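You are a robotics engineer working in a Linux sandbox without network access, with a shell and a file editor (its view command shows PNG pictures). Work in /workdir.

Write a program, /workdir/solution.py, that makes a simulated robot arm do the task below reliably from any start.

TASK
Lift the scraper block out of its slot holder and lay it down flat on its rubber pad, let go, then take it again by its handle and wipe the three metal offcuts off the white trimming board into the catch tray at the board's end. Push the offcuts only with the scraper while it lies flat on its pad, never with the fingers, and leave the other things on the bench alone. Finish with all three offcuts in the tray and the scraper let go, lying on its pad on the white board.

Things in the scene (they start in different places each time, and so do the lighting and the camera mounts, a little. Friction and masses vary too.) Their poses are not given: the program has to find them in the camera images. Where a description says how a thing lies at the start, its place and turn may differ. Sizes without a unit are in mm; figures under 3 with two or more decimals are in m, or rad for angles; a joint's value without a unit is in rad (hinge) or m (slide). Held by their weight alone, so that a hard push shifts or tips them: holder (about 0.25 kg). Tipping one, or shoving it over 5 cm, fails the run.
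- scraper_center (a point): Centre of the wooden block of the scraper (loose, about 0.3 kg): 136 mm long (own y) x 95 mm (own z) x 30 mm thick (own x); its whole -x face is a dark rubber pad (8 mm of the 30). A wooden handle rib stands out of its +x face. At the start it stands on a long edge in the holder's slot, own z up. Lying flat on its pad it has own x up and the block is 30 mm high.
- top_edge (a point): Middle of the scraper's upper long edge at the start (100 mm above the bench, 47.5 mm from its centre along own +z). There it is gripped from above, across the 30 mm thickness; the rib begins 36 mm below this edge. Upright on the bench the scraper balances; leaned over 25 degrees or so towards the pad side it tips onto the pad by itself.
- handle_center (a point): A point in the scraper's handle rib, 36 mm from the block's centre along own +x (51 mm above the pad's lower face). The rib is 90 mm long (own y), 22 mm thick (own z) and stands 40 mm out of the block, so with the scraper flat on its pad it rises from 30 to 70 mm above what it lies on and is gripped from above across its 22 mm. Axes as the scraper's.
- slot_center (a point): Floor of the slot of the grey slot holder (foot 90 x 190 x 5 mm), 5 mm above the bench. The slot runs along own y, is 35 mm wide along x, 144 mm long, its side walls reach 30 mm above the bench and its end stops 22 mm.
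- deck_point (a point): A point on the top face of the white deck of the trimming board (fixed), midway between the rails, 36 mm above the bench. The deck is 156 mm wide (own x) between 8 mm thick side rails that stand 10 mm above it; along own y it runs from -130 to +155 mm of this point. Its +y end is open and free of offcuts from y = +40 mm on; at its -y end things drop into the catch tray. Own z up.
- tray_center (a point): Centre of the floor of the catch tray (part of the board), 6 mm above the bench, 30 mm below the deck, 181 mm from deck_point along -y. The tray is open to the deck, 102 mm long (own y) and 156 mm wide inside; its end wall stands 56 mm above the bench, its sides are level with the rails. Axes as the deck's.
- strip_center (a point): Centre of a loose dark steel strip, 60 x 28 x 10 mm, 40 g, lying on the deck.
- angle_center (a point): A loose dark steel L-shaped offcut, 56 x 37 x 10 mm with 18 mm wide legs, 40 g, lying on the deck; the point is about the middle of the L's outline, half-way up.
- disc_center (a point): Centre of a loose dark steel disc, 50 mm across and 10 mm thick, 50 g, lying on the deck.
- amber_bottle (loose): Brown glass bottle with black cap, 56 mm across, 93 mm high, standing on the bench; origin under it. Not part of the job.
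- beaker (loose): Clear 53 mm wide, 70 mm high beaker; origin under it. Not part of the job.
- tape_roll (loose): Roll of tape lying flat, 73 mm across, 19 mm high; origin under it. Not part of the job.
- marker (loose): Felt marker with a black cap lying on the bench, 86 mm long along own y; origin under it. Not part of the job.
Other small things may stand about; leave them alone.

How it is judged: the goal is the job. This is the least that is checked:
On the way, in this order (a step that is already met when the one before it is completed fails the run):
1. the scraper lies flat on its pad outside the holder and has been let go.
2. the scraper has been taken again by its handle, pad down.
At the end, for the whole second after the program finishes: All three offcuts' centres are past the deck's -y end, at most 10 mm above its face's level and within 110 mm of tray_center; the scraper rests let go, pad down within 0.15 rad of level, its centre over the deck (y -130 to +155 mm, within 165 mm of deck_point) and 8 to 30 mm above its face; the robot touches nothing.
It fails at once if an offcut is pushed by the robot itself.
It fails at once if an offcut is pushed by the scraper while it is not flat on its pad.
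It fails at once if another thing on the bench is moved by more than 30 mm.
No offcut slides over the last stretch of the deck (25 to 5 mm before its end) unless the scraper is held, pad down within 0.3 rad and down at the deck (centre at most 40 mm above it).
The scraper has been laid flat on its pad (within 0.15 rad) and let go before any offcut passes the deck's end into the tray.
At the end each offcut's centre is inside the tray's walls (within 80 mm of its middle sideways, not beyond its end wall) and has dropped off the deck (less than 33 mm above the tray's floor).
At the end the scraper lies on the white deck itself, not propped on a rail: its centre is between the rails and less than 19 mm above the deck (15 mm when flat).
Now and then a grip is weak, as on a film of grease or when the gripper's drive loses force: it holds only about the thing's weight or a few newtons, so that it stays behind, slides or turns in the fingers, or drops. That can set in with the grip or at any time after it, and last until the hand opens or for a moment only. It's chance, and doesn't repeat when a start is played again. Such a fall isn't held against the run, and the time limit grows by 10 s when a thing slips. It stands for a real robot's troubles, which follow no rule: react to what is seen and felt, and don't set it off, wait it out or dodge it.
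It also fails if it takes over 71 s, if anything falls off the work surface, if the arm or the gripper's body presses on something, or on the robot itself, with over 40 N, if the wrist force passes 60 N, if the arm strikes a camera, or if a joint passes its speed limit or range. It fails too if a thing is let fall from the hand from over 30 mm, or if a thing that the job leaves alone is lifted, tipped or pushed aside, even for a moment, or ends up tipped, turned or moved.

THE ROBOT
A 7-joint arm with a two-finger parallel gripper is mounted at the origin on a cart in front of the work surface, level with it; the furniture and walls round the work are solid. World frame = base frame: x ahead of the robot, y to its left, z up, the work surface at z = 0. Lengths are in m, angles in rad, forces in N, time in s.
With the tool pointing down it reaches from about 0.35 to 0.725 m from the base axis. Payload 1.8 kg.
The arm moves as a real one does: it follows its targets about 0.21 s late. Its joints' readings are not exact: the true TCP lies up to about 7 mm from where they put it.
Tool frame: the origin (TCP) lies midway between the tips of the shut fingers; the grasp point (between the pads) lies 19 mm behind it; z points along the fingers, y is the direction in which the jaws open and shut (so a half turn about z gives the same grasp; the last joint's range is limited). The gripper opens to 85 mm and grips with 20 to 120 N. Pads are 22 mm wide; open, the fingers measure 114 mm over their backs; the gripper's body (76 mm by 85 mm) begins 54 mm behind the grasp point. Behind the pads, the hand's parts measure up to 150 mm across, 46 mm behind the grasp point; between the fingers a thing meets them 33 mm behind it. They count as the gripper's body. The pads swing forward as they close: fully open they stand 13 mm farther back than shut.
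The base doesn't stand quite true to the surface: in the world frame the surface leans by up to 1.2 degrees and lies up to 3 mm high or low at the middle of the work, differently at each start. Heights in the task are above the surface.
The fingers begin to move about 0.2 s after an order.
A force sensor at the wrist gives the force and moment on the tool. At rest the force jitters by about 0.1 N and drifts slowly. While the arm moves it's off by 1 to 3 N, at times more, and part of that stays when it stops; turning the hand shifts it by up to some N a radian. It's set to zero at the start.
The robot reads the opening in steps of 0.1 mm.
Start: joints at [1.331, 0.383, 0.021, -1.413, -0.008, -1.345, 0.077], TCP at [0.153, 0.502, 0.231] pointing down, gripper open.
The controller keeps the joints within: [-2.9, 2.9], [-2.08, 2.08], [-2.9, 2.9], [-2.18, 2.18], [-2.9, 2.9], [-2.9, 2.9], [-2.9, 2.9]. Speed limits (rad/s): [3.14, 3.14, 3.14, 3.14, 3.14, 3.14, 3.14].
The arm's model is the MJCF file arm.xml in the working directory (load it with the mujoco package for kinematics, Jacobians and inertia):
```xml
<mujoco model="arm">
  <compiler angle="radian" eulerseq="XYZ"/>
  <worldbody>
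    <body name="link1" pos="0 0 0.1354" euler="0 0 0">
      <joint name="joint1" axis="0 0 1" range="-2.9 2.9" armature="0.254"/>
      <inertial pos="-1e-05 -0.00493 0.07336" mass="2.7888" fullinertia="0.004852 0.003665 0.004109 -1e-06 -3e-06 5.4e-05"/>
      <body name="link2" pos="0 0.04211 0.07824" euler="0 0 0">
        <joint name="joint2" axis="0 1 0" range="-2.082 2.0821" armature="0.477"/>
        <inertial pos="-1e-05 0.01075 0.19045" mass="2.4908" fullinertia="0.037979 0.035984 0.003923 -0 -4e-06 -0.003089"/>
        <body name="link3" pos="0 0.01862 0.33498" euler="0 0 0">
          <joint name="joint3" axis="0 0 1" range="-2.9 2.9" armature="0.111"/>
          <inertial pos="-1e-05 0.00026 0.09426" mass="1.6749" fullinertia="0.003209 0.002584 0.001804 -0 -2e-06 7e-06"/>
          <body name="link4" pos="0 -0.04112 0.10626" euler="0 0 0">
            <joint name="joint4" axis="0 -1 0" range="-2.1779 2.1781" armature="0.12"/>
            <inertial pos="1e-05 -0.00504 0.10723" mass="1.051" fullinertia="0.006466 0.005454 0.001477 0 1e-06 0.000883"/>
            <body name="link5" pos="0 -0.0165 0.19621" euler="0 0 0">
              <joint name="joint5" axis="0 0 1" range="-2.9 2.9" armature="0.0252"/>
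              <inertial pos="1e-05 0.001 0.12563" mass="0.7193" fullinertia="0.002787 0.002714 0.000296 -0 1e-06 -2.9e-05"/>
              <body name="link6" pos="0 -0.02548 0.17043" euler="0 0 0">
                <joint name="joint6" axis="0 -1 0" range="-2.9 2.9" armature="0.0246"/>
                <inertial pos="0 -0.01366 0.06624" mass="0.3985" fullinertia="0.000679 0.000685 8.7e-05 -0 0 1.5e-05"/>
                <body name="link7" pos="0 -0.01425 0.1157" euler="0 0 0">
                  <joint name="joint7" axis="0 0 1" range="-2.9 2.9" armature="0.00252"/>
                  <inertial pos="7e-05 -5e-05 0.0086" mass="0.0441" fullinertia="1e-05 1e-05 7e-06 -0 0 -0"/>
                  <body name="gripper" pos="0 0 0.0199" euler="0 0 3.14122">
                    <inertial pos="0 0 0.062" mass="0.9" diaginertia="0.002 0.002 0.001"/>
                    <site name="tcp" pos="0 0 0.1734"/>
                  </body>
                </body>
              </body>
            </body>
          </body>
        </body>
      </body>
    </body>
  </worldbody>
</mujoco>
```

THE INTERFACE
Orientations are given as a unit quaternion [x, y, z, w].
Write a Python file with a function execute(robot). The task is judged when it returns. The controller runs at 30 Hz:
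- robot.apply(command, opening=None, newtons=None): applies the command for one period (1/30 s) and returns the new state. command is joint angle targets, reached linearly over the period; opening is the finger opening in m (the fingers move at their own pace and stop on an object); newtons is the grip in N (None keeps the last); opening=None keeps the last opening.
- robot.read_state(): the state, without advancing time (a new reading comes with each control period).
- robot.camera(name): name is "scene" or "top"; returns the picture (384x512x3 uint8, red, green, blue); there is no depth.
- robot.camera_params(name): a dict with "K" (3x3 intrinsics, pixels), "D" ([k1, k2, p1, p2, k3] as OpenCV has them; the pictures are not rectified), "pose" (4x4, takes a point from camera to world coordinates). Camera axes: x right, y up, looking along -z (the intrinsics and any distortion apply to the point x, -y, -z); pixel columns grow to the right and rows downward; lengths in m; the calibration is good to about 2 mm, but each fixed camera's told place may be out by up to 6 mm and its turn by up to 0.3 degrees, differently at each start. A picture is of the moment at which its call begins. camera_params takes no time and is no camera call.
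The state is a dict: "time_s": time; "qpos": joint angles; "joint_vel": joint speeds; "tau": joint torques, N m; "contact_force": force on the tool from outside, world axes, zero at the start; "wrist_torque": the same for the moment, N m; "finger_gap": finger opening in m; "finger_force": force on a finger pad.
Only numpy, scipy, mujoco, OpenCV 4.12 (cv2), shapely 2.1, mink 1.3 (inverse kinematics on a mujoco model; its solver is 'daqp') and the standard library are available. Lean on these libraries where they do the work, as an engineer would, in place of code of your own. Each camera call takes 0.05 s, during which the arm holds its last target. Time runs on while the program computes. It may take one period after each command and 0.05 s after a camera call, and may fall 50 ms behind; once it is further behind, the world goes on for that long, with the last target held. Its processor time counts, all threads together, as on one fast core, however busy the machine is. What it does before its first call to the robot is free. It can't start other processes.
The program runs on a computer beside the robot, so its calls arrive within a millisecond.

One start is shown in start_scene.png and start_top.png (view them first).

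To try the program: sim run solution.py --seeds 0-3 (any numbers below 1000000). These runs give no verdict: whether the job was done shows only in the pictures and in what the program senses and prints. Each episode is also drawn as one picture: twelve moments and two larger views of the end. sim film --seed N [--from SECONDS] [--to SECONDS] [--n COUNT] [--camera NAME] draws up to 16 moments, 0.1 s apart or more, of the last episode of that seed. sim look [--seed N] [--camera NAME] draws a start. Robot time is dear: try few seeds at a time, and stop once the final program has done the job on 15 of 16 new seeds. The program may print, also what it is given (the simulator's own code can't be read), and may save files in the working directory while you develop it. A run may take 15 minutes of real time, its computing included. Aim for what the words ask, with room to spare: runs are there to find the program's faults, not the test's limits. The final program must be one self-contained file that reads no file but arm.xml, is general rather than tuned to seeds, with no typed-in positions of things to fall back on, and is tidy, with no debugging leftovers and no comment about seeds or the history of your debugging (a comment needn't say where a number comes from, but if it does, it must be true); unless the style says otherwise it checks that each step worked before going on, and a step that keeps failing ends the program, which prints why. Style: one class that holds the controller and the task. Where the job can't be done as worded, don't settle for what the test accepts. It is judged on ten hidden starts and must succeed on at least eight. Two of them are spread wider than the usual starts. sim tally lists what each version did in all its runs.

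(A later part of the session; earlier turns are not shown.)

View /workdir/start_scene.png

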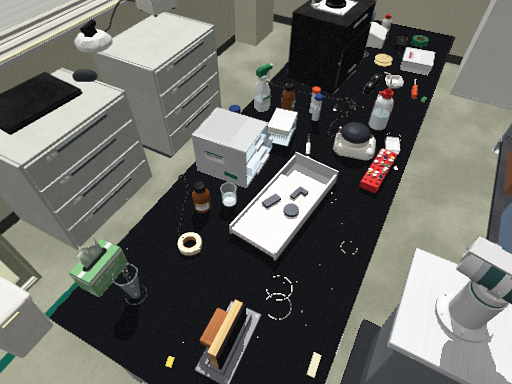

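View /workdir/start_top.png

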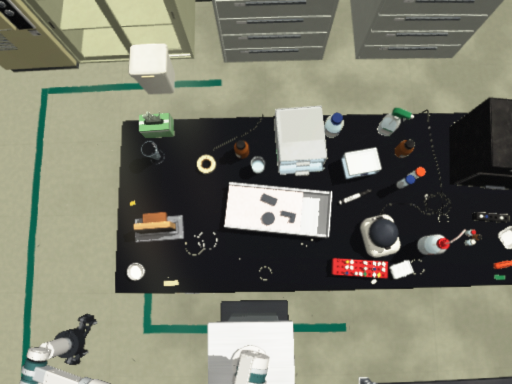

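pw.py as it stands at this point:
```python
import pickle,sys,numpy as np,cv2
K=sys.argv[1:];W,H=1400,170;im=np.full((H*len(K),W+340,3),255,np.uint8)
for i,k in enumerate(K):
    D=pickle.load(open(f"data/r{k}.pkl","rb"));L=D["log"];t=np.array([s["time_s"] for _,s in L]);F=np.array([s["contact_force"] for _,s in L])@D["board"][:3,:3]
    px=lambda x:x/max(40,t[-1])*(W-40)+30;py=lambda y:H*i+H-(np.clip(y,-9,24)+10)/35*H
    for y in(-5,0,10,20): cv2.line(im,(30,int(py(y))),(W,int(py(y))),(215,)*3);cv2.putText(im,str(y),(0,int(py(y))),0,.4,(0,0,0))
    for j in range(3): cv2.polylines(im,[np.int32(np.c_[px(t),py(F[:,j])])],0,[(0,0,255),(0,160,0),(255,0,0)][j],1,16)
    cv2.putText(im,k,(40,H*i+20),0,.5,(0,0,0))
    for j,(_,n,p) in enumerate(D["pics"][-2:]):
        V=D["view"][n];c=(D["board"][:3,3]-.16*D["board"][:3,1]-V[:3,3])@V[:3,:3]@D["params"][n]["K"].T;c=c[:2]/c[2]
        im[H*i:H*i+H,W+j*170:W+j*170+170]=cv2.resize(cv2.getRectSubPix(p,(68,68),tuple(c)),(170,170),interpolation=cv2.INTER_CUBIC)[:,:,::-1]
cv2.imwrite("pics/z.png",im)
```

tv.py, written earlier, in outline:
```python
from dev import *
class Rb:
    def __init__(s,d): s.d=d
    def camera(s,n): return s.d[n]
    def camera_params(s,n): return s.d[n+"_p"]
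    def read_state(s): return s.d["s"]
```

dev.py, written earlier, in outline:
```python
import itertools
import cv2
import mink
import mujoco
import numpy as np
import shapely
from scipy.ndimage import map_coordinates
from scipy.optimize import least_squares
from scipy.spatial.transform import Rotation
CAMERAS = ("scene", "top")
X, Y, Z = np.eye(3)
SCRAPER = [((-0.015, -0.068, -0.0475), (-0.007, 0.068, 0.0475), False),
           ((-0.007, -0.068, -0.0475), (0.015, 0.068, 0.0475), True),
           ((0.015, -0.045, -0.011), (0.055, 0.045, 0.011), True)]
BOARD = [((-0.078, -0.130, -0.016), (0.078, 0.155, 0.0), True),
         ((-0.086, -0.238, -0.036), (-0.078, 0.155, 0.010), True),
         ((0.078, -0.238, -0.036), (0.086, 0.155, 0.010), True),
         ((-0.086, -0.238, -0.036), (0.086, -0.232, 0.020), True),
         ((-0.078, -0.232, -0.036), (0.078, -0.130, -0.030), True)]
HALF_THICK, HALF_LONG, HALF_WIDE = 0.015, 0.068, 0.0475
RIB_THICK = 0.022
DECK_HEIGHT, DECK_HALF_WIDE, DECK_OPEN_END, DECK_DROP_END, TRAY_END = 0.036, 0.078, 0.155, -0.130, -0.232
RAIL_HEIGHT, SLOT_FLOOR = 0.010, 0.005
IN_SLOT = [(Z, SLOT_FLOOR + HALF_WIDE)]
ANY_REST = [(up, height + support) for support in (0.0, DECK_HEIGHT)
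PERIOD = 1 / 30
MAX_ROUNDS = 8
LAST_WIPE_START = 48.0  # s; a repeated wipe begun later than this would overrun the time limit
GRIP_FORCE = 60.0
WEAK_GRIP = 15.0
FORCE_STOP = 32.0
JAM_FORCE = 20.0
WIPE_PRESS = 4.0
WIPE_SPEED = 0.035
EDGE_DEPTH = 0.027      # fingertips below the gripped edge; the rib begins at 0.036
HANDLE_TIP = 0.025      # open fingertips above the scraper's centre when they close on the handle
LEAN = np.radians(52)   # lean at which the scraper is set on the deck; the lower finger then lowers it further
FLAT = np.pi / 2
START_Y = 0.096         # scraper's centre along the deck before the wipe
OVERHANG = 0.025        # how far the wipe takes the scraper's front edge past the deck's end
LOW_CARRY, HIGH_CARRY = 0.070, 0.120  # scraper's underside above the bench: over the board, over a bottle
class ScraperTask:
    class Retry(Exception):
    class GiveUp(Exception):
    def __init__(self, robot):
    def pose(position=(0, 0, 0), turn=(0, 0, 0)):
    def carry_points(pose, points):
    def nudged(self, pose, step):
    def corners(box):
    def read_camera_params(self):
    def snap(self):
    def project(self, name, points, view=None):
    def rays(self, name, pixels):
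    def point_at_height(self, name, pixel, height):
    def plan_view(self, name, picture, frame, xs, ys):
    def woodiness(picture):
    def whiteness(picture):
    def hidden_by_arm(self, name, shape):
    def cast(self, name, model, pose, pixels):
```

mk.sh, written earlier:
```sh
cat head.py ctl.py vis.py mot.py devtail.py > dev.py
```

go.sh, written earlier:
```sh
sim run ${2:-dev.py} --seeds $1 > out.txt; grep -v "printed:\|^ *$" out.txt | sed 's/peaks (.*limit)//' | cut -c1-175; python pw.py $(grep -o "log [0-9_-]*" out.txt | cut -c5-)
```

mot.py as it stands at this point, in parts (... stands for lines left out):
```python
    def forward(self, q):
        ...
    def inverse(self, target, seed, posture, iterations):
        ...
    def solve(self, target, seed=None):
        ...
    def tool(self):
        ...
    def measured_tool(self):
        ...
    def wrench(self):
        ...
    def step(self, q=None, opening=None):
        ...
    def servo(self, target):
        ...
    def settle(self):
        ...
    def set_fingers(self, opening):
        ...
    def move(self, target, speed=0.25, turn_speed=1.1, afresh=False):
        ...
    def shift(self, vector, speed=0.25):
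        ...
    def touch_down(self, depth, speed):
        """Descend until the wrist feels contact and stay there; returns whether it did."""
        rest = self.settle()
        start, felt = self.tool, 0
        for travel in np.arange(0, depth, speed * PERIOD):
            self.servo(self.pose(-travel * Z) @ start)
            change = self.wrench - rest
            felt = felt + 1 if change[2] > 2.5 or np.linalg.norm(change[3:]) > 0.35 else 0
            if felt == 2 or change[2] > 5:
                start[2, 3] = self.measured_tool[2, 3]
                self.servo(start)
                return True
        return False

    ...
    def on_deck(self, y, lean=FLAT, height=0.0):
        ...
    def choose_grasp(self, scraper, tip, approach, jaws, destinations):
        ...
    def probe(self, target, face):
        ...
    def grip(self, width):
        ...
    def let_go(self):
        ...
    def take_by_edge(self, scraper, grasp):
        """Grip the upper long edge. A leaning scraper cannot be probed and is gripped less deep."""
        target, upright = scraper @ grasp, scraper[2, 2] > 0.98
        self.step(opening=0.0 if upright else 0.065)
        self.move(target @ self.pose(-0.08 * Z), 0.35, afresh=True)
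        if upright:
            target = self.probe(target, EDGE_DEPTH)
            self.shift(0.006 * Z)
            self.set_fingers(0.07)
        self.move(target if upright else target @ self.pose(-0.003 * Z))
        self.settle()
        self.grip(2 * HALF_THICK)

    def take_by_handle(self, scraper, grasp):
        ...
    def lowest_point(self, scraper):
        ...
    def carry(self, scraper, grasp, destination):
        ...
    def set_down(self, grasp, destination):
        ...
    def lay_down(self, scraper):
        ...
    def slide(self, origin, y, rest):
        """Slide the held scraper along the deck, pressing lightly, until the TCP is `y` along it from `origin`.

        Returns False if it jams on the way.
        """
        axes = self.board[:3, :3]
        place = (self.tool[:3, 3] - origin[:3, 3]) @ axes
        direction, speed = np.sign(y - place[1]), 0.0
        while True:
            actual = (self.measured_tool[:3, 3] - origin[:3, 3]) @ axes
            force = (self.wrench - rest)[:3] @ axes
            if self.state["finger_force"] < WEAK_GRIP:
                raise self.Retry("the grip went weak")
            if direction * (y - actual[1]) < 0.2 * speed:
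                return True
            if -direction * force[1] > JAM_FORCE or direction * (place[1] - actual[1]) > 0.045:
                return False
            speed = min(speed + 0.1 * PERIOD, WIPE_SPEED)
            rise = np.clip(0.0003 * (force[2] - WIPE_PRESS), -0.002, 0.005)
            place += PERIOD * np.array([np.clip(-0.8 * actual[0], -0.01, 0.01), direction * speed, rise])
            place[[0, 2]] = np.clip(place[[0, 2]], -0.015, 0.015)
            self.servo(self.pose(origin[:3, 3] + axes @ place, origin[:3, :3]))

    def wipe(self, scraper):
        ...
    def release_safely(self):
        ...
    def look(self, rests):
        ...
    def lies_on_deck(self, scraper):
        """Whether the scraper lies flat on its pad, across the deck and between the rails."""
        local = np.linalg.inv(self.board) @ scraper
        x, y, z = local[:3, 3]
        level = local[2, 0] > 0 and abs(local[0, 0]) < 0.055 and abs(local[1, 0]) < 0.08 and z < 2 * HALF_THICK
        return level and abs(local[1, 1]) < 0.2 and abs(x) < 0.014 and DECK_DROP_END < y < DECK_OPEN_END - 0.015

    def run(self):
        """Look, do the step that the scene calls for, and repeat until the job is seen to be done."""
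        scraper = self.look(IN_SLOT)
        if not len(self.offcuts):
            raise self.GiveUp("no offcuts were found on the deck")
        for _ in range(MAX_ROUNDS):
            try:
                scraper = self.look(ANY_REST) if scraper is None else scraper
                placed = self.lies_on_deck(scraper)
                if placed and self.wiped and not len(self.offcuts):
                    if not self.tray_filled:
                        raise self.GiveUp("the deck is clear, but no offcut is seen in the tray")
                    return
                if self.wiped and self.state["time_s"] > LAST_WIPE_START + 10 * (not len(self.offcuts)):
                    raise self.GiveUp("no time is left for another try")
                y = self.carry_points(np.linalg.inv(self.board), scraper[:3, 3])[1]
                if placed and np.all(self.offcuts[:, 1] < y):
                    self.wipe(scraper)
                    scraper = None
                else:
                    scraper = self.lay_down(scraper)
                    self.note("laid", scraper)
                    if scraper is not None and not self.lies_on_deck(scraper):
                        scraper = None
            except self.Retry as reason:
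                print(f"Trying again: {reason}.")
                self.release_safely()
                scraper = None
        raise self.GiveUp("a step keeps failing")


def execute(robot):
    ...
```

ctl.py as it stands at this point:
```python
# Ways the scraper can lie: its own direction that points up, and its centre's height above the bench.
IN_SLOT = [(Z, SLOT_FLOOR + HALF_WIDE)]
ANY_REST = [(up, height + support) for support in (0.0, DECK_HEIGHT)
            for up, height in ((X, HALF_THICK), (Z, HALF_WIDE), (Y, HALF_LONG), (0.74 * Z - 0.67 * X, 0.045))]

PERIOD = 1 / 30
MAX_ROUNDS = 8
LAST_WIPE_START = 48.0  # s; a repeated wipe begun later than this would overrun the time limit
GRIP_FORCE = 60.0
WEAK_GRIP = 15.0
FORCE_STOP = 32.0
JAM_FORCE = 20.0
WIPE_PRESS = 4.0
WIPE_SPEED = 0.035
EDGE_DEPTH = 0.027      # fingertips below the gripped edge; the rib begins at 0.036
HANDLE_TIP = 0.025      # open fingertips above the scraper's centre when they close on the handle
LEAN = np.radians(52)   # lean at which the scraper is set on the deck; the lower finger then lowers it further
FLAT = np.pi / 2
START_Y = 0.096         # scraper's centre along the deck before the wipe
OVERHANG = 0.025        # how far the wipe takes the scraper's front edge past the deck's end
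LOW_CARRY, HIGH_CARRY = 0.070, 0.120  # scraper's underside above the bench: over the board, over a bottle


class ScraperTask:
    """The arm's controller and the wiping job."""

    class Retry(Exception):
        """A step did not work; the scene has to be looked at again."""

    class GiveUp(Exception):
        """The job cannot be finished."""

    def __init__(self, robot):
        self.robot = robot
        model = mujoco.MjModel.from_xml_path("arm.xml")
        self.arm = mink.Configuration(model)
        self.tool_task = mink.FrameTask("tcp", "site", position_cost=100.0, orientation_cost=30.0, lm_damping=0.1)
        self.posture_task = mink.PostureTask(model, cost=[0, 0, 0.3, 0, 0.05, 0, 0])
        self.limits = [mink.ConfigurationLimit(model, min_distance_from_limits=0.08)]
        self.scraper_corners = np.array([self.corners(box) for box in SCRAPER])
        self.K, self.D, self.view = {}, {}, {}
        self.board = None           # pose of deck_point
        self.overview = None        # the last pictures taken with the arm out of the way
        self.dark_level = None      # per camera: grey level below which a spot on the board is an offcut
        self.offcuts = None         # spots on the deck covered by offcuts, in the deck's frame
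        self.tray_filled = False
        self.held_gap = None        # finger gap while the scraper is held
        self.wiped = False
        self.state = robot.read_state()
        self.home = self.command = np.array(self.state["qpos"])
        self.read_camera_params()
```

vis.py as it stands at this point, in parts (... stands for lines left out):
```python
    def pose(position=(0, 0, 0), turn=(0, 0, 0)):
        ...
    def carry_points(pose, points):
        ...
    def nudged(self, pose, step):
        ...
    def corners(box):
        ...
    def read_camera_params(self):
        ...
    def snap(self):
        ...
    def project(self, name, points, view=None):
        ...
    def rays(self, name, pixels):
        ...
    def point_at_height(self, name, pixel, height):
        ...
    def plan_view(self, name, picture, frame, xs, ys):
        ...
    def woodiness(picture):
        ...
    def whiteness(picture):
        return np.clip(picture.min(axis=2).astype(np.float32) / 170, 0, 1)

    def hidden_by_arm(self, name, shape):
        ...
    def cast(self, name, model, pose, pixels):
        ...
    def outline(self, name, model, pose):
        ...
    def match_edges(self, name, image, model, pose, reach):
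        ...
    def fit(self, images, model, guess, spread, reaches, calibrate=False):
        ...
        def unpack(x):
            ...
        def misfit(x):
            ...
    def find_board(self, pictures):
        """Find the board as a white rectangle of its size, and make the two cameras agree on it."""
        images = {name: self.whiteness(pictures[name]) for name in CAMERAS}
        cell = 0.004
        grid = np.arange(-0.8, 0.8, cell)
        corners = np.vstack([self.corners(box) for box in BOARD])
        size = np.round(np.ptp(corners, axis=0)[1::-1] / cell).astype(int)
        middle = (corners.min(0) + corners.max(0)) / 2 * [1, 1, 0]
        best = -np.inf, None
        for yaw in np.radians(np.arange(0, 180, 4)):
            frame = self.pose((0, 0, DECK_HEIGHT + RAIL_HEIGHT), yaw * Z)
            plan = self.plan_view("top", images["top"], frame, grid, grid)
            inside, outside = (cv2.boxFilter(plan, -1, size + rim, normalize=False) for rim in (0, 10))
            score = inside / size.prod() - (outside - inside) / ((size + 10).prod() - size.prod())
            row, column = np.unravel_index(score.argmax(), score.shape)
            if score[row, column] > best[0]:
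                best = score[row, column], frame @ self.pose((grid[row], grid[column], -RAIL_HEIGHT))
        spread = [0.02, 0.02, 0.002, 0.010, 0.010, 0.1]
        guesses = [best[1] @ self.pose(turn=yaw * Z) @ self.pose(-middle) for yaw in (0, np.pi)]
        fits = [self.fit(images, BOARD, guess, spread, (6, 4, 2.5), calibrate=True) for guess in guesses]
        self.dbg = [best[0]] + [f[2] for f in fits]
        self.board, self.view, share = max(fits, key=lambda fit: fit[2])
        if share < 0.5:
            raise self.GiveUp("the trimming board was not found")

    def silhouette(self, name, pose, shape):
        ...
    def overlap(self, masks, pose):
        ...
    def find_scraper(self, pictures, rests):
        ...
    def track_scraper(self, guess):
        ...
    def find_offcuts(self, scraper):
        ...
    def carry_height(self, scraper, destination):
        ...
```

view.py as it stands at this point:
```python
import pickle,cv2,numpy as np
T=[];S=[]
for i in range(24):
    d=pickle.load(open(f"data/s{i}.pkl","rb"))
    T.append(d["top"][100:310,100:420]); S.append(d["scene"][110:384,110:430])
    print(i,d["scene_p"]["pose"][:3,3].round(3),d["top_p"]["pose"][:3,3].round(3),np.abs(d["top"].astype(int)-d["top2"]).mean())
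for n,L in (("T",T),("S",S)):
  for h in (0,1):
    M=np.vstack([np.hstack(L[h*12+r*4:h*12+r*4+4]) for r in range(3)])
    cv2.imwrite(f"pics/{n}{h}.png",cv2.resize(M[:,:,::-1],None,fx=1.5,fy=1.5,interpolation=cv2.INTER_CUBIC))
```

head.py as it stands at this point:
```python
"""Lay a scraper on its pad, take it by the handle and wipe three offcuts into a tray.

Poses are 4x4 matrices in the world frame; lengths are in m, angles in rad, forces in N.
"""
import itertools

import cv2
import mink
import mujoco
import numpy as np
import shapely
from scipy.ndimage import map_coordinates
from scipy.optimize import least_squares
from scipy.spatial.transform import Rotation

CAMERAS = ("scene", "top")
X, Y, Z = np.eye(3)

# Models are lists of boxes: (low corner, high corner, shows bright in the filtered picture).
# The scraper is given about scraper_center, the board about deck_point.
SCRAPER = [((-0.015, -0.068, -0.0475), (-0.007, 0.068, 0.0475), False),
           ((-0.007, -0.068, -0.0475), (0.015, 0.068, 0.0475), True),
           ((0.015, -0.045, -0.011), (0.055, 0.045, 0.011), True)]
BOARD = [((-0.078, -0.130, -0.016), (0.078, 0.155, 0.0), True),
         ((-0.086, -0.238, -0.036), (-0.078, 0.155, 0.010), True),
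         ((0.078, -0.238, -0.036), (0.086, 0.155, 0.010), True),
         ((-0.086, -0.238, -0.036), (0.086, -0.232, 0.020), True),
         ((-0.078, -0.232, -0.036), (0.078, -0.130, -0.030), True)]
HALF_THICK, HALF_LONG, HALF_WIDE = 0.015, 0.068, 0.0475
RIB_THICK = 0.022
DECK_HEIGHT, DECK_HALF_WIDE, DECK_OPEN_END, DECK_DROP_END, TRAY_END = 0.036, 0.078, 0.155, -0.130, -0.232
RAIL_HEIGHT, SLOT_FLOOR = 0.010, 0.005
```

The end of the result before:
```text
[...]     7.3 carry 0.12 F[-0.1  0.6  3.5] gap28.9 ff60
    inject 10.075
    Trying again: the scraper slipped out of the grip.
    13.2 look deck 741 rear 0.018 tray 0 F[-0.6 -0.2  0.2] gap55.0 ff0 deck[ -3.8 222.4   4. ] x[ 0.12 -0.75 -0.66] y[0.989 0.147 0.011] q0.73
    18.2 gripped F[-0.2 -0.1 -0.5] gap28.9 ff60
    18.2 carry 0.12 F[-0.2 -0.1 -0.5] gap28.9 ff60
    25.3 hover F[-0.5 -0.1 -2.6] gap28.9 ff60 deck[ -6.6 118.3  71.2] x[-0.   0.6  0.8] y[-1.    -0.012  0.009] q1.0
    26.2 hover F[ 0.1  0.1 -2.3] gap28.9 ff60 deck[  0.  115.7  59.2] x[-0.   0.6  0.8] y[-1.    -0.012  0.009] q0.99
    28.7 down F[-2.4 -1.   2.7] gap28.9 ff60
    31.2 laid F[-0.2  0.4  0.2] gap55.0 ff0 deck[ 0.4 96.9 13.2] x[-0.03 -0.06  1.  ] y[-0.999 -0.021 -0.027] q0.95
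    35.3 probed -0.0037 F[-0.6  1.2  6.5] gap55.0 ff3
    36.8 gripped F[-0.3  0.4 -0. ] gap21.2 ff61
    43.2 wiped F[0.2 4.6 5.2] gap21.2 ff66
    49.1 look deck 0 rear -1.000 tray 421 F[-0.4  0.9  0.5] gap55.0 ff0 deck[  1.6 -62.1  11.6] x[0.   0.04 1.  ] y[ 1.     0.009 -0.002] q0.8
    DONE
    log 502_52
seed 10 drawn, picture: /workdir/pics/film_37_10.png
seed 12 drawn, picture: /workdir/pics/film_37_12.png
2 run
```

```bash
cd /workdir; python pw.py 541_-26 565_-54 494_-22 502_52; cat > t3.py <<'E'
from tv import *
import dev,glob
def test(label):
  R=[];Zs=[];Sh=[]
  for f in sorted(glob.glob("data/r*.pkl")):
    D=pickle.load(open(f,"rb"));P=D["pics"]
    if D["notes"][-1][1]=="end": continue
    rb=Rb({n+"_p":D["params"][n] for n in CAMERAS});rb.d["s"]=D["log"][0][1];rb.d["scene"],rb.d["top"]=P[0][2],P[1][2]
    t=Dev(rb);t.find_board(t.snap());Sh.append(t.dbg[1:])
    rb.d["scene"],rb.d["top"]=P[-2][2],P[-1][2];S=np.linalg.inv(t.board)@t.track_scraper(t.on_deck(-.06));Zs.append([S[2,3]*1e3,S[0,0]*1e3,S[1,0]*1e3,np.degrees(t.board[2,1])])
  Zs=np.array(Zs);Sh=np.sort(Sh,1);print(label,Zs.mean(0).round(1),Zs.std(0).round(1),Sh.mean(0).round(3),np.ptp(Sh,axis=1).min().round(2),Zs[:,0].round())
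B0=list(BOARD)
if __name__=="__main__":
 for th,w in((.016,.006),(.012,.006),(.020,.006),(.016,.004),(.016,.008)):
    BOARD[:]=[(tuple(-.232-w if v==-.238 else -th if v==-.016 else v for v in a),b,c) for a,b,c in B0];test((th,w))
E
python t3.py
```

View /workdir/pics/z.png

```text
(0.016, 0.006) [15.4  8.8  2.4 -0.1] [ 3.4  7.6 10.   0.5] [0.676 0.931] 0.15 [18. 19. 12. 20. 19. 11. 16. 12. 20. 12. 12.]
(0.012, 0.006) [15.9  8.8  2.4 -0. ] [ 3.3  7.9 11.1  0.5] [0.675 0.93 ] 0.17 [19. 20. 13. 14. 20. 13. 14. 14. 21. 13. 13.]
(0.02, 0.006) [15.1  5.4 -1.5  0.1] [ 3.  10.9  8.3  0.5] [0.822 0.93 ] 0.02 [16. 17. 14. 18. 17. 10. 16. 11. 18. 17. 10.]
(0.016, 0.004) [15.3  8.8  2.  -0.1] [ 3.3  7.8 10.2  0.5] [0.676 0.927] 0.13 [18. 18. 12. 19. 19. 11. 15. 13. 20. 12. 12.]
(0.016, 0.008) [15.1  8.7  3.9  0.1] [ 3.3  7.8 10.2  0.4] [0.694 0.918] 0.1 [17. 19. 12. 17. 19. 12. 17. 12. 20. 12. 11.]
```

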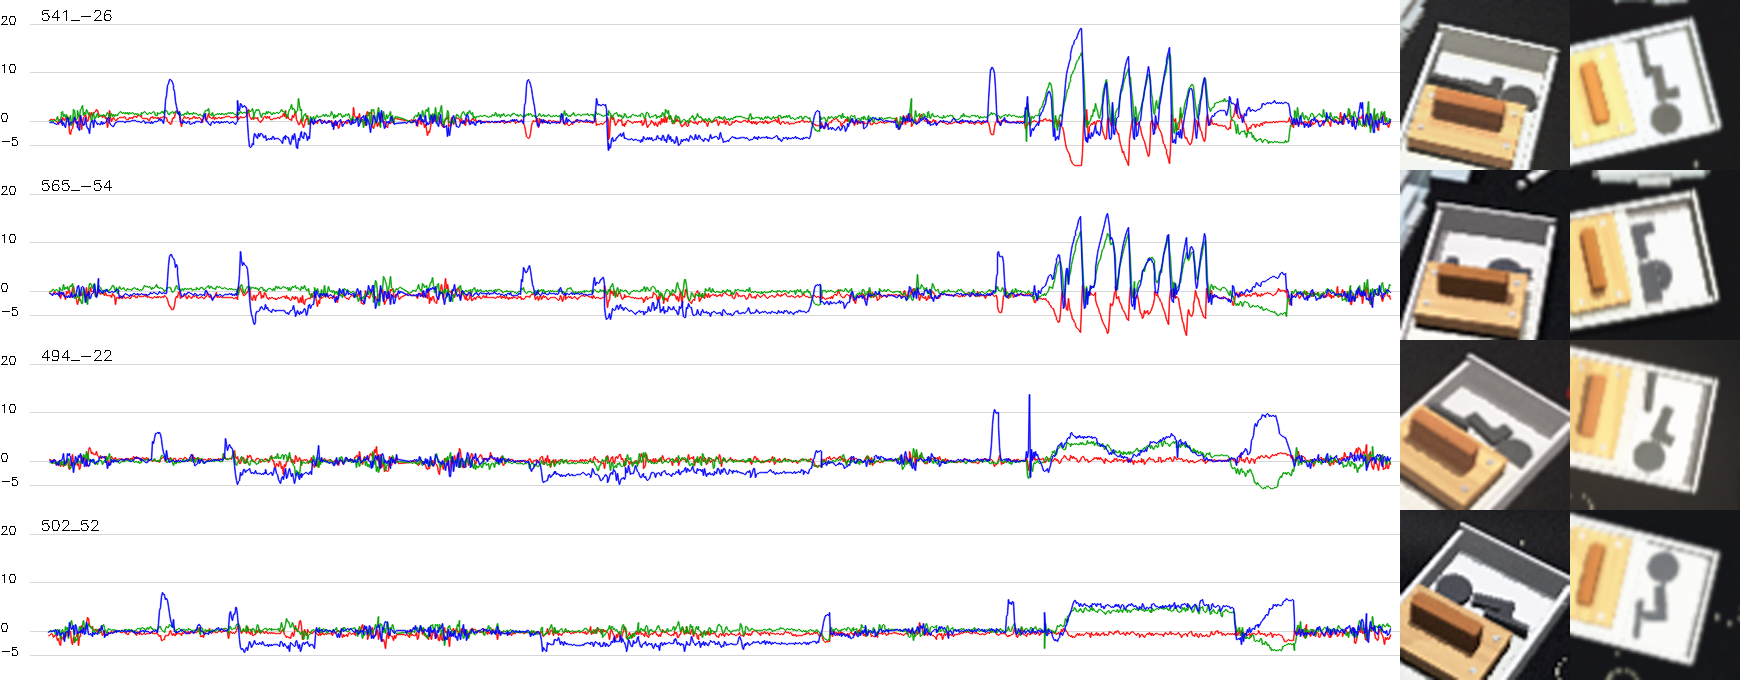

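```bash
cd /workdir; cat > t4.py <<'E'
from t3 import *
for nm,f in (("c120",lambda g:np.clip(g/120,0,1)),("c95",lambda g:np.clip(g/95,0,1)),("log",lambda g:np.log(np.clip(g,20,170)/20)/2.14)):
  for th in (.012,.016,.020):
    ScraperTask.whiteness=staticmethod(lambda p:f(p.min(axis=2).astype(np.float32)))
    BOARD[:]=[(tuple(-th if v==-.016 else v for v in a),b,c) for a,b,c in B0];test((nm,th))
E
python t4.py
python - <<'E'
s=open("mot.py").read()
s=s.replace('''            self.servo(self.pose(origin[:3, 3] + axes @ place, origin[:3, :3]))
''','''            pitch = self.pose(turn=direction * WIPE_PITCH * speed / WIPE_SPEED * axes[:, 0])[:3, :3]
            lift = HALF_WIDE * WIPE_PITCH * speed / WIPE_SPEED * Z
            self.servo(self.pose(origin[:3, 3] + axes @ place + lift, pitch @ origin[:3, :3]))
''').replace('''        self.settle()
        self.servo(self.pose(self.measured_tool[:3, 3], self.tool[:3, :3]))
        self.settle()
''','''        self.settle()
        self.move(self.pose(self.measured_tool[:3, 3] - 0.001 * Z, origin[:3, :3]))
        self.settle()
''')
open("mot.py","w").write(s)
s=open("ctl.py").read()
s=s.replace("WIPE_PRESS = 4.0","WIPE_PRESS = 3.0").replace("EDGE_DEPTH = 0.027","WIPE_PITCH = 0.025      # offsets the wrist's give under drag, which would dig the pad's leading edge in\nEDGE_DEPTH = 0.027")
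open("ctl.py","w").write(s)
E
sh mk.sh; sh go.sh 8,9 | grep "wrist\|wiped\|look\|DONE"
```

View /workdir/pics/z.png

```text
  : {'wrist_N': 11.14, 'joint_speed': 0.63}
    0.0 look deck 767 rear 0.014 tray 0 F[0. 0. 0.] gap85.4 ff0 deck[ 85.  285.9  18.4] x[0.98 0.21 0.  ] y[-0.208  0.978 -0.004] q0.84
    31.5 wiped F[-1.6  5.5  3.7] gap21.3 ff59
    37.8 look deck 0 rear -1.000 tray 487 F[-0.9  0.5 -0.4] gap55.0 ff0 deck[  0.9 -62.9  18.9] x[ 0.   -0.01  1.  ] y[-1.    -0.018  0.001] q0.89
    DONE
  : {'wrist_N': 8.23, 'joint_speed': 0.65}
    0.0 look deck 622 rear 0.018 tray 102 F[0. 0. 0.] gap85.4 ff0 deck[ 36.3 279.4  10.3] x[ 0.88 -0.48  0.  ] y[ 0.475  0.88  -0.005] q0.78
    30.4 wiped F[-2.3  5.6  4.8] gap21.2 ff59
    36.7 look deck 0 rear -1.000 tray 598 F[-0.6  0.7 -1.6] gap55.0 ff0 deck[  3.5 -60.5  11.6] x[0.02 0.03 1.  ] y[ 1.     0.011 -0.016] q0.9
    DONE
Traceback (most recent call last):
  File "/workdir/t4.py", line 5, in <module>
    BOARD[:]=[(tuple(-th if v==-.016 else v for v in a),b,c) for a,b,c in B0];test((nm,th))
                                                                              ~~~~^^^^^^^^^
  File "/workdir/t3.py", line 9, in test
    t=Dev(rb);t.find_board(t.snap());Sh.append(t.dbg[1:])
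              ~~~~~~~~~~~~^^^^^^^^^^
  File "/workdir/dev.py", line 274, in find_board
    raise self.GiveUp("the trimming board was not found")
dev.ScraperTask.GiveUp: the trimming board was not found
```

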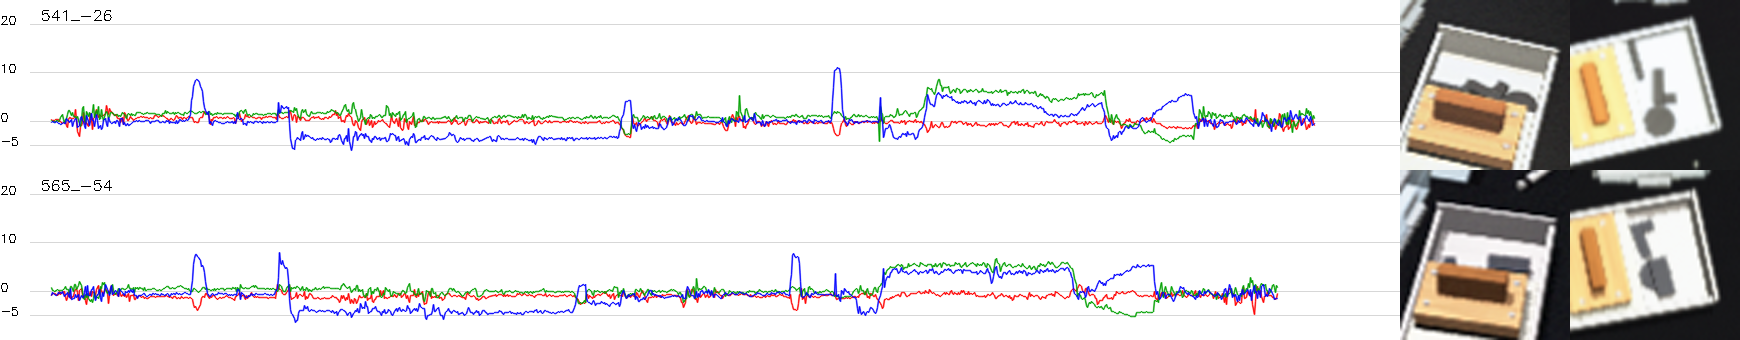

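```bash
cd /workdir; python - <<'E'
s=open("mot.py").read()
s=s.replace("lift = HALF_WIDE * WIPE_PITCH * speed / WIPE_SPEED * Z\n            self","self").replace(" + lift, pitch",", pitch")
open("mot.py","w").write(s)
s=open("vis.py").read()
s=s.replace('''        best = -np.inf, None
''','''        white = np.clip((pictures["top"].min(axis=2).astype(np.float32) - 80) / 120, 0, 1)
        radius = np.hypot(grid[:, None], grid)
        best = -np.inf, None
''').replace('plan = self.plan_view("top", images["top"], frame, grid, grid)','plan = self.plan_view("top", white, frame, grid, grid)')
s=s.replace('''            row, column = np.unravel''','''            score[(radius > 0.8) | (grid[:, None] * np.cos(yaw) - grid * np.sin(yaw) < 0.3)] = -np.inf
            row, column = np.unravel''')
open("vis.py","w").write(s)
E
sh mk.sh; python t4.py
```

```text
('c120', 0.012) [18.5  9.1 -1.6 -0.5] [2.6 7.7 7.4 0.3] [0.694 0.959] 0.16 [19. 20. 16. 21. 20. 13. 17. 20. 20. 21. 16.]
('c120', 0.016) [17.3  8.8 -0.  -0.3] [2.4 7.8 7.4 0.3] [0.695 0.975] 0.18 [18. 18. 15. 19. 19. 12. 16. 19. 19. 20. 15.]
('c120', 0.02) [15.9  7.3  2.1 -0. ] [2.2 9.2 7.9 0.4] [0.854 0.987] 0.0 [15. 17. 14. 18. 17. 11. 15. 18. 17. 18. 14.]
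('c95', 0.012) [18.8  8.7 -1.8 -0.5] [2.5 7.7 7.5 0.3] [0.694 0.962] 0.18 [20. 20. 16. 21. 20. 13. 18. 21. 21. 21. 16.]
('c95', 0.016) [17.5  8.9 -0.3 -0.3] [2.3 7.8 7.5 0.3] [0.696 0.977] 0.2 [18. 19. 15. 19. 19. 12. 17. 19. 19. 20. 15.]
('c95', 0.02) [16.2  8.7  1.6 -0.1] [2.1 7.9 8.  0.3] [0.855 0.989] 0.02 [16. 18. 15. 18. 17. 11. 16. 18. 17. 18. 14.]
('log', 0.012) [18.8  9.  -1.9 -0.5] [2.5 7.9 7.5 0.4] [0.693 0.962] 0.18 [20. 20. 17. 21. 20. 13. 18. 20. 21. 21. 16.]
('log', 0.016) [17.5  8.8 -0.4 -0.3] [2.3 7.7 7.7 0.4] [0.694 0.978] 0.19 [18. 19. 16. 19. 19. 12. 17. 19. 19. 20. 16.]
('log', 0.02) [16.3  8.6  1.7 -0. ] [2.1 7.8 8.1 0.3] [0.853 0.989] 0.01 [16. 17. 15. 18. 18. 11. 16. 18. 18. 18. 15.]
```

```bash
cd /workdir; sed -i 's/((-0.078, -0.130, -0.016)/((-0.078, -0.130, -0.020)/' head.py; python - <<'E'
s=open("vis.py").read()
s=s.replace("astype(np.float32) / 170, 0, 1)","astype(np.float32) / 110, 0, 1)")
a=s.index("        fits = [self.fit(images, BOARD");b=s.index("        if share < 0.5:")
s=s[:a]+'''        # The tray's walls cast shade, so the open end is the end that is plain white.
        ends = [self.plan_view("scene", pictures["scene"].min(axis=2), guess,
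                               np.arange(-0.07, 0.07, cell), np.arange(0.09, 0.15, cell)) for guess in guesses]
        fits = [self.fit(images, BOARD, guess, spread, (6, 4, 2.5), calibrate=True) for guess in guesses]
        merits = [fit[2] + np.percentile(end, 35) / 255 for fit, end in zip(fits, ends)]
        self.dbg = [best[0]] + [f[2] for f in fits] + [np.percentile(end, 35) for end in ends]+[abs(merits[0]-merits[1])]
        self.board, self.view, share = fits[np.argmax(merits)]
'''+s[b:]
open("vis.py","w").write(s)
E
sh mk.sh; cat > t5.py <<'E'
from tv import *
for i in range(24):
    t=Dev(Rb(pickle.load(open(f"data/s{i}.pkl","rb"))));P=t.snap();t.find_board(P);b=t.dbg;S=np.linalg.inv(t.board)@t.find_scraper(P,IN_SLOT)
    print(i,np.round(b,2),t.board[:3,1].round(3),round(S[2,3]*1e3,1),np.max(t.dbg[-3:]).round(2))
E
python t5.py
```

```text
0 [  0.81   0.98   0.97 251.   122.     0.52] [-0.309  0.951  0.003] 17.9 0.81
1 [  0.85   0.83   0.99 153.   233.     0.48] [0.338 0.941 0.005] 18.9 0.93
2 [  0.86   0.81   0.99 183.   251.     0.44] [0.284 0.959 0.008] 18.2 0.73
3 [  0.86   0.98   0.94 244.   108.     0.57] [-0.058  0.998 -0.004] 18.9 0.89
4 [  0.87   0.87   0.99  77.   245.     0.78] [0.153 0.988 0.002] 19.0 0.76
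5 [  0.86   0.79   1.   180.   246.     0.46] [ 0.29   0.957 -0.012] 16.6 0.84
6 [  0.84   0.79   1.   118.4  243.     0.69] [ 0.086  0.996 -0.006] 17.6 0.85
7 [  0.85   0.84   0.99  91.   249.     0.76] [0.194 0.981 0.01 ] 17.9 0.84
8 [  0.85   0.98   0.83 239.   148.     0.5 ] [-0.2    0.98  -0.002] 17.3 0.84
9 [  0.83   1.     0.9  241.    95.     0.66] [-0.195  0.981 -0.004] 17.8 0.81
10 [  0.82   0.78   0.99 130.   231.     0.61] [ 0.247  0.969 -0.002] 19.8 0.84
11 [  0.86   0.8    0.98 111.8  239.     0.68] [ 0.224  0.975 -0.003] 15.6 0.75
12 [  0.83   0.83   1.   215.   249.     0.3 ] [ 0.324  0.946 -0.006] 16.1 0.62
13 [  0.83   0.81   0.98 111.   247.     0.71] [ 0.169  0.986 -0.003] 18.4 0.9
14 [  0.81   0.98   0.88 247.   128.     0.57] [-0.252  0.968 -0.004] 15.3 0.81
15 [  0.84   0.86   0.99  88.   244.     0.74] [0.316 0.949 0.011] 19.3 0.75
16 [  0.79   0.87   0.99  91.   246.     0.73] [ 0.107  0.994 -0.007] 15.4 0.81
17 [  0.82   0.81   0.94 124.   247.     0.61] [0.094 0.996 0.002] 19.6 0.83
18 [  0.87   0.79   1.   132.   243.     0.64] [0.291 0.957 0.009] 14.7 0.9
19 [  0.83   0.8    1.   112.   239.     0.7 ] [0.303 0.953 0.002] 18.2 0.88
20 [  0.76   0.99   0.79 240.   116.     0.69] [-0.013  1.    -0.013] 17.6 0.91
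21 [  0.84   0.76   0.96 126.   251.     0.7 ] [ 0.282  0.959 -0.007] 16.4 0.78
22 [  0.82   0.98   0.83 244.   121.     0.64] [-0.105  0.994 -0.004] 16.6 0.8
23 [  0.84   0.77   0.97 225.   225.     0.21] [ 0.27   0.963 -0.009] 17.3 0.82
```

```bash
cd /workdir; python - <<'E'
s=open("mot.py").read()
s=s.replace('''                raise self.Retry("the grip went weak")''','''                self.command = np.array(self.state["qpos"])
                raise self.Retry("the grip went weak")''')
s=s.replace('''        level = local[2, 0] > 0 and abs(local[0, 0]) < 0.055 and abs(local[1, 0]) < 0.08 and z < 2 * HALF_THICK
''','''        level = local[2, 0] > 0 and abs(local[0, 0]) < 0.055 and abs(local[1, 0]) < 0.09 and z < HALF_THICK + 0.012
''')
a=s.index('                if self.wiped and self.state["time_s"]');b=s.index("                else:\n                    scraper = self.lay_down")
s=s[:a]+'''                y = self.carry_points(np.linalg.inv(self.board), scraper[:3, 3])[1]
                ready = placed and np.all(self.offcuts[:, 1] < y)
                if self.wiped:
                    self.need_time(WIPE_TIME + (0 if ready else LAY_TIME), "wipe again")
                if ready:
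                    self.wipe(scraper)
                    self.need_time(LOOK_TIME, "check the wipe")
                    scraper = None
'''+s[b:]
s=s.replace('''    def run(self):''','''    def need_time(self, seconds, purpose):
        if self.state["time_s"] + seconds > TIME_LIMIT:
            raise self.GiveUp(f"no time is left to {purpose}")

    def run(self):''')
open("mot.py","w").write(s)
import re
s=open("ctl.py").read()
s=re.sub(r"LAST_WIPE_START.*\n","TIME_LIMIT, LAY_TIME, WIPE_TIME, LOOK_TIME = 71.0, 14.0, 15.0, 6.0  # s\n",s)
open("ctl.py","w").write(s)
E
sh mk.sh; inj(){ sed "s/^INJ=None/INJ=$1/" dev.py > inj.py; sh go.sh $2 inj.py | grep -v "probed\|drawn\| run$"; }; inj "(0,0.0)" 13;  inj "(0,4.3)" 14; inj "(1,3.0)" 15; inj "(0,1.6)" 16,17; sh go.sh 18-21 | grep "seed.*ran\|wrist\|Try\|look\|laid\|DONE\|Error\|GiveUp"
```

View /workdir/pics/z.png

```text
seed 13: ran (47.78 s, 0.98 s of it while the program computed)
  : {'wrist_N': 7.8, 'joint_speed': 0.6}
    0.0 look deck 792 rear 0.020 tray 0 F[0. 0. 0.] gap85.4 ff0 deck[ 12.7 344.1  18.3] x[0.83 0.56 0.  ] y[-0.563  0.826  0.005] q0.89
    7.2 gripped F[1.5 0.6 4.1] gap28.9 ff60
    7.2 carry 0.07 F[1.5 0.6 4.1] gap28.9 ff60
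    inject 7.2167
    Trying again: the scraper slipped out of the grip.
    10.5 look deck 781 rear 0.020 tray 0 F[-0.1  0.1  0.8] gap55.0 ff0 deck[  9.4 342.4  19.9] x[0.82 0.57 0.  ] y[-0.567  0.823  0.02 ] q0.88
    17.5 gripped F[1.2 0.9 5.1] gap28.9 ff60
    17.5 carry 0.07 F[1.2 0.9 5.1] gap28.9 ff60
    22.8 hover F[ 0.9  0.1 -3.4] gap28.9 ff60 deck[  2.9 120.2  71.7] x[-0.   0.6  0.8] y[-1.     0.003 -0.005] q1.0
    23.9 hover F[-0.  -0.4 -3.4] gap28.9 ff60 deck[  0.4 115.6  58. ] x[-0.   0.6  0.8] y[-1.     0.    -0.003] q1.0
    25.7 down F[-1.  -1.   0.9] gap28.9 ff60
    28.2 laid F[ 0.2 -0.3  0.3] gap55.0 ff0 deck[ 0.8 95.2 14.5] x[-0.   -0.02  1.  ] y[-1.     0.007 -0.001] q1.0
    33.5 gripped F[0.8 0.6 0.6] gap21.3 ff59
    39.9 wiped F[0.6 3.4 1.6] gap21.2 ff61
    46.1 look deck 0 rear -1.000 tray 762 F[ 0.6  0.1 -0.1] gap55.0 ff0 deck[  1.6 -60.8  16.9] x[ 0.01 -0.05  1.  ] y[-1.    -0.021  0.011] q0.9
    DONE
    log 470_-13
seed 14: ran (80.52 s, 1.52 s of it while the program computed)
  : {'wrist_N': 9.77, 'joint_speed': 0.65}
    0.0 look deck 688 rear 0.020 tray 0 F[0. 0. 0.] gap85.4 ff0 deck[ 68.7 286.8  15.3] x[0.98 0.19 0.01] y[-0.191  0.982  0.   ] q0.81
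    7.4 gripped F[0.  0.9 3.3] gap28.9 ff59
    7.4 carry 0.07 F[0.  0.9 3.3] gap28.9 ff59
    inject 11.75
    Trying again: the scraper slipped out of the grip.
    15.9 look deck 689 rear 0.020 tray 0 F[-1.6  0.8 -0.2] gap55.0 ff0 deck[-16.8 249.4  43.4] x[ 0.08 -0.63 -0.77] y[ 0.99   0.141 -0.015] q0.52
    Trying again: the fingers did not close on the scraper.
    24.9 look deck 690 rear 0.020 tray 0 F[ 0.2  0.8 -0. ] gap55.0 ff0 deck[-23.5 285.3   9.2] x[ 0.28 -0.64 -0.72] y[0.958 0.151 0.246] q0.44
    29.2 gripped F[-1.4 -1.3  5.3] gap29.3 ff59
    29.2 carry 0.12 F[-1.4 -1.3  5.3] gap29.3 ff59
    35.0 hover F[-0.1  1.  -2.5] gap29.3 ff60 deck[  1.6 118.   81. ] x[-0.01  0.61  0.8 ] y[-1.    -0.003 -0.015] q1.0
    36.0 hover F[-0.1  0.5 -2.4] gap29.3 ff60 deck[  0.3 116.6  59.9] x[-0.01  0.6   0.8 ] y[-1.    -0.001 -0.014] q0.99
    37.8 down F[-0.3 -1.2  2.2] gap29.3 ff60
    40.4 laid F[-0.2  0.5 -0.1] gap55.0 ff0 deck[-0.  95.9 16.6] x[-0.   -0.01  1.  ] y[-1.     0.002 -0.001] q1.0
    45.6 gripped F[ 0.8 -1.3  2. ] gap21.2 ff61
    Trying again: the grip went weak.
    54.8 look deck 0 rear -1.000 tray 702 F[-0.9  0.7 -0.3] gap55.0 ff0 deck[ -1.  -56.9  17.7] x[0.   0.01 1.  ] y[-1.    -0.017  0.004] q0.81
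    61.5 gripped F[-1.1 -1.   4.3] gap21.2 ff62
    Trying again: the grip went weak.
    66.5 look deck 0 rear -1.000 tray 701 F[-0.5  0.8 -0.2] gap55.0 ff0 deck[ -2.  -49.   17.2] x[0.   0.01 1.  ] y[-1.    -0.021  0.001] q0.81
    73.2 gripped F[-0.1 -1.4  3.2] gap21.2 ff61
    75.6 wiped F[-0.5  5.7  5.3] gap21.2 ff62
    Traceback (most recent call last):
      File "/workdir/inj.py", line 783, in execute
        try: t.run(); print("DONE")
             ~~~~~^^
      File "/workdir/inj.py", line 717, in need_time
        raise self.GiveUp(f"no time is left to {purpose}")
    program.ScraperTask.GiveUp: no time is left to check the wipe
    log 545_-93
seed 15: ran (49.15 s, 0.85 s of it while the program computed)
  : {'wrist_N': 11.09, 'joint_speed': 0.59}
    0.0 look deck 861 rear 0.024 tray 9 F[0. 0. 0.] gap85.4 ff0 deck[-38.9 331.8  19.4] x[0.79 0.61 0.  ] y[-0.607  0.795  0.003] q0.76
    7.5 gripped F[0.9 0.2 4.6] gap29.3 ff60
    7.5 carry 0.07 F[0.9 0.2 4.6] gap29.3 ff60
    12.8 hover F[ 0.1  0.1 -3.9] gap29.3 ff59 deck[  0.6 119.5  76.4] x[0.01 0.58 0.81] y[-1.     0.     0.008] q1.0
    13.7 hover F[-0.1 -0.2 -3.8] gap29.3 ff59 deck[ -0.4 118.1  61.3] x[0.  0.6 0.8] y[-1.    -0.     0.004] q0.99
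    14.4 hover F[ 0.2 -0.3 -3.8] gap29.3 ff59 deck[ -0.2 115.9  58.5] x[0.  0.6 0.8] y[-1.    -0.001  0.003] q0.99
    16.2 down F[-2.1 -1.5  1.3] gap29.3 ff60
    18.7 laid F[-0.  -0.5  0. ] gap55.0 ff0 deck[-0.1 97.9 15.2] x[ 0.01 -0.    1.  ] y[-1.     0.002  0.01 ] q1.0
    24.3 gripped F[-0.1 -1.3 -2.5] gap21.3 ff59
    inject 27.3083
    Trying again: the grip went weak.
    While letting go: the scraper slipped out of the grip.
    31.1 look deck 940 rear -0.058 tray 9 F[-0.3  1.3  0.5] gap55.0 ff0 deck[ 0.5 -2.2 15.6] x[0.03 0.   1.  ] y[-1.     0.002  0.026] q0.86
    37.7 gripped F[ 0. -2. -2.] gap21.2 ff60
    41.3 wiped F[0.6 1.4 0.1] gap21.2 ff60
    47.6 look deck 0 rear -1.000 tray 945 F[-0.8  0.3 -0.1] gap55.0 ff0 deck[  2.8 -60.9  14.4] x[0.01 0.02 1.  ] y[-1.    -0.01   0.009] q0.86
    DONE
    log 489_-40
seed 16: ran (14.66 s, 0.59 s of it while the program computed)
  : {'wrist_N': 8.03, 'joint_speed': 0.62}
    0.0 look deck 776 rear 0.018 tray 0 F[0. 0. 0.] gap85.4 ff0 deck[-70.5 264.7  15.4] x[0.8  0.61 0.01] y[-0.606  0.795  0.001] q0.81
    7.1 gripped F[-0.3  1.2  3.3] gap28.9 ff60
    7.1 carry 0.07 F[-0.3  1.2  3.3] gap28.9 ff60
    inject 8.7583
    Trying again: the scraper slipped out of the grip.
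    Traceback (most recent call last):
      File "/workdir/inj.py", line 783, in execute
        try: t.run(); print("DONE")
             ~~~~~^^
      File "/workdir/inj.py", line 706, in look
        raise self.GiveUp("the scraper was not found")
    program.ScraperTask.GiveUp: the scraper was not found
    log 557_-67
seed 17: ran (14.17 s, 0.88 s of it while the program computed)
  : {'wrist_N': 6.85, 'joint_speed': 0.65}
    0.0 look deck 717 rear 0.006 tray 51 F[0. 0. 0.] gap85.4 ff0 deck[-92.1 383.7  19.5] x[ 0.97 -0.26  0.01] y[0.259 0.966 0.002] q0.85
    7.8 gripped F[ 1.2 -0.7  5. ] gap29.1 ff59
    7.8 carry 0.07 F[ 1.2 -0.7  5. ] gap29.1 ff59
    inject 9.3917
    Trying again: the scraper slipped out of the grip.
    12.5 look deck 710 rear 0.006 tray 51 F[-0.8  0.7  0.6] gap55.0 ff0 deck[ 16.3 380.9  12.9] x[ 0.79 -0.03 -0.61] y[0.035 0.999 0.001] q0.43
    Traceback (most recent call last):
      File "/workdir/inj.py", line 783, in execute
        try: t.run(); print("DONE")
             ~~~~~^^
      File "/workdir/inj.py", line 615, in lay_down
        grasp, _ = self.choose_grasp(scraper, (HALF_WIDE - EDGE_DEPTH) * Z, -Z, X, [upright])
                   ~~~~~~~~~~~~~~~~~^^^^^^^^^^^^^^^^^^^^^^^^^^^^^^^^^^^^^^^^^^^^^^^^^^^^^^^^^
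      File "/workdir/inj.py", line 515, in choose_grasp
        raise self.GiveUp("the scraper lies out of reach")
    program.ScraperTask.GiveUp: the scraper lies out of reach
    log 554_-155
seed 18: ran (39.88 s, 0.74 s of it while the program computed)
  : {'wrist_N': 6.87, 'joint_speed': 0.66}
    0.0 look deck 722 rear 0.012 tray 0 F[0. 0. 0.] gap85.4 ff0 deck[-175.1  208.7   14.7] x[ 0.95 -0.32  0.02] y[0.316 0.949 0.003] q0.89
    20.5 laid F[1.  0.5 0.6] gap55.0 ff0 deck[ 2.6 95.1 12.6] x[-0.01 -0.01  1.  ] y[-1.     0.002 -0.01 ] q1.0
    38.3 look deck 0 rear -1.000 tray 613 F[-0.3  0.4 -0.4] gap55.0 ff0 deck[  1.4 -58.8  12.7] x[-0.01 -0.01  1.  ] y[-1.    -0.014 -0.013] q0.91
    DONE
seed 19: ran (52.08 s, 0.88 s of it while the program computed)
  : {'wrist_N': 10.51, 'joint_speed': 0.65}
    0.0 look deck 699 rear 0.018 tray 15 F[0. 0. 0.] gap85.4 ff0 deck[-133.4  314.3   18.2] x[ 0.88 -0.47  0.01] y[0.473 0.881 0.008] q0.88
    20.6 laid F[ 0.2 -0.4 -0.6] gap55.0 ff0 deck[ 0.1 96.4 15. ] x[ 0. -0.  1.] y[-1.    -0.004  0.003] q1.0
    Trying again: the grip went weak.
    30.8 look deck 686 rear 0.018 tray 0 F[0.5 0.1 0.3] gap55.0 ff0 deck[  1.  101.5  17.1] x[-0.01 -0.    1.  ] y[-1.    -0.029 -0.008] q0.92
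    50.5 look deck 0 rear -1.000 tray 522 F[-0.3 -0.1 -0. ] gap55.0 ff0 deck[  2.6 -60.   16.9] x[ 0. -0.  1.] y[-1.    -0.015  0.002] q0.91
    DONE
seed 20: ran (37.87 s, 0.87 s of it while the program computed)
  : {'wrist_N': 13.89, 'joint_speed': 0.65}
    0.0 look deck 892 rear 0.012 tray 0 F[0. 0. 0.] gap85.4 ff0 deck[-30.7 283.6  17.7] x[ 0.96 -0.27  0.01] y[ 0.27   0.963 -0.003] q0.91
    18.3 laid F[ 0.8 -0.7  0.6] gap55.0 ff0 deck[  0.4 100.5  17.2] x[-0.01 -0.01  1.  ] y[-1.     0.001 -0.006] q1.0
    36.2 look deck 0 rear -1.000 tray 768 F[ 0.3  1.1 -0.3] gap55.0 ff0 deck[  2.3 -61.3  19.2] x[-0.01  0.01  1.  ] y[-1.    -0.017 -0.013] q0.91
    DONE
seed 21: ran (37.78 s, 0.72 s of it while the program computed)
  : {'wrist_N': 10.37, 'joint_speed': 0.63}
    0.0 look deck 816 rear 0.020 tray 9 F[0. 0. 0.] gap85.4 ff0 deck[ 44.  276.8  15.9] x[0.99 0.11 0.  ] y[-0.113  0.994 -0.001] q0.8
    18.3 laid F[ 0.3 -0.2  0.1] gap55.0 ff0 deck[ 0.2 98.9 16.1] x[ 0.01 -0.    1.  ] y[-1.    -0.009  0.014] q0.99
    36.2 look deck 0 rear -1.000 tray 807 F[ 0.3  0.  -0.1] gap55.0 ff0 deck[  1.1 -57.3  15.8] x[ 0.01 -0.01  1.  ] y[ 1.     0.009 -0.012] q0.89
    DONE
```

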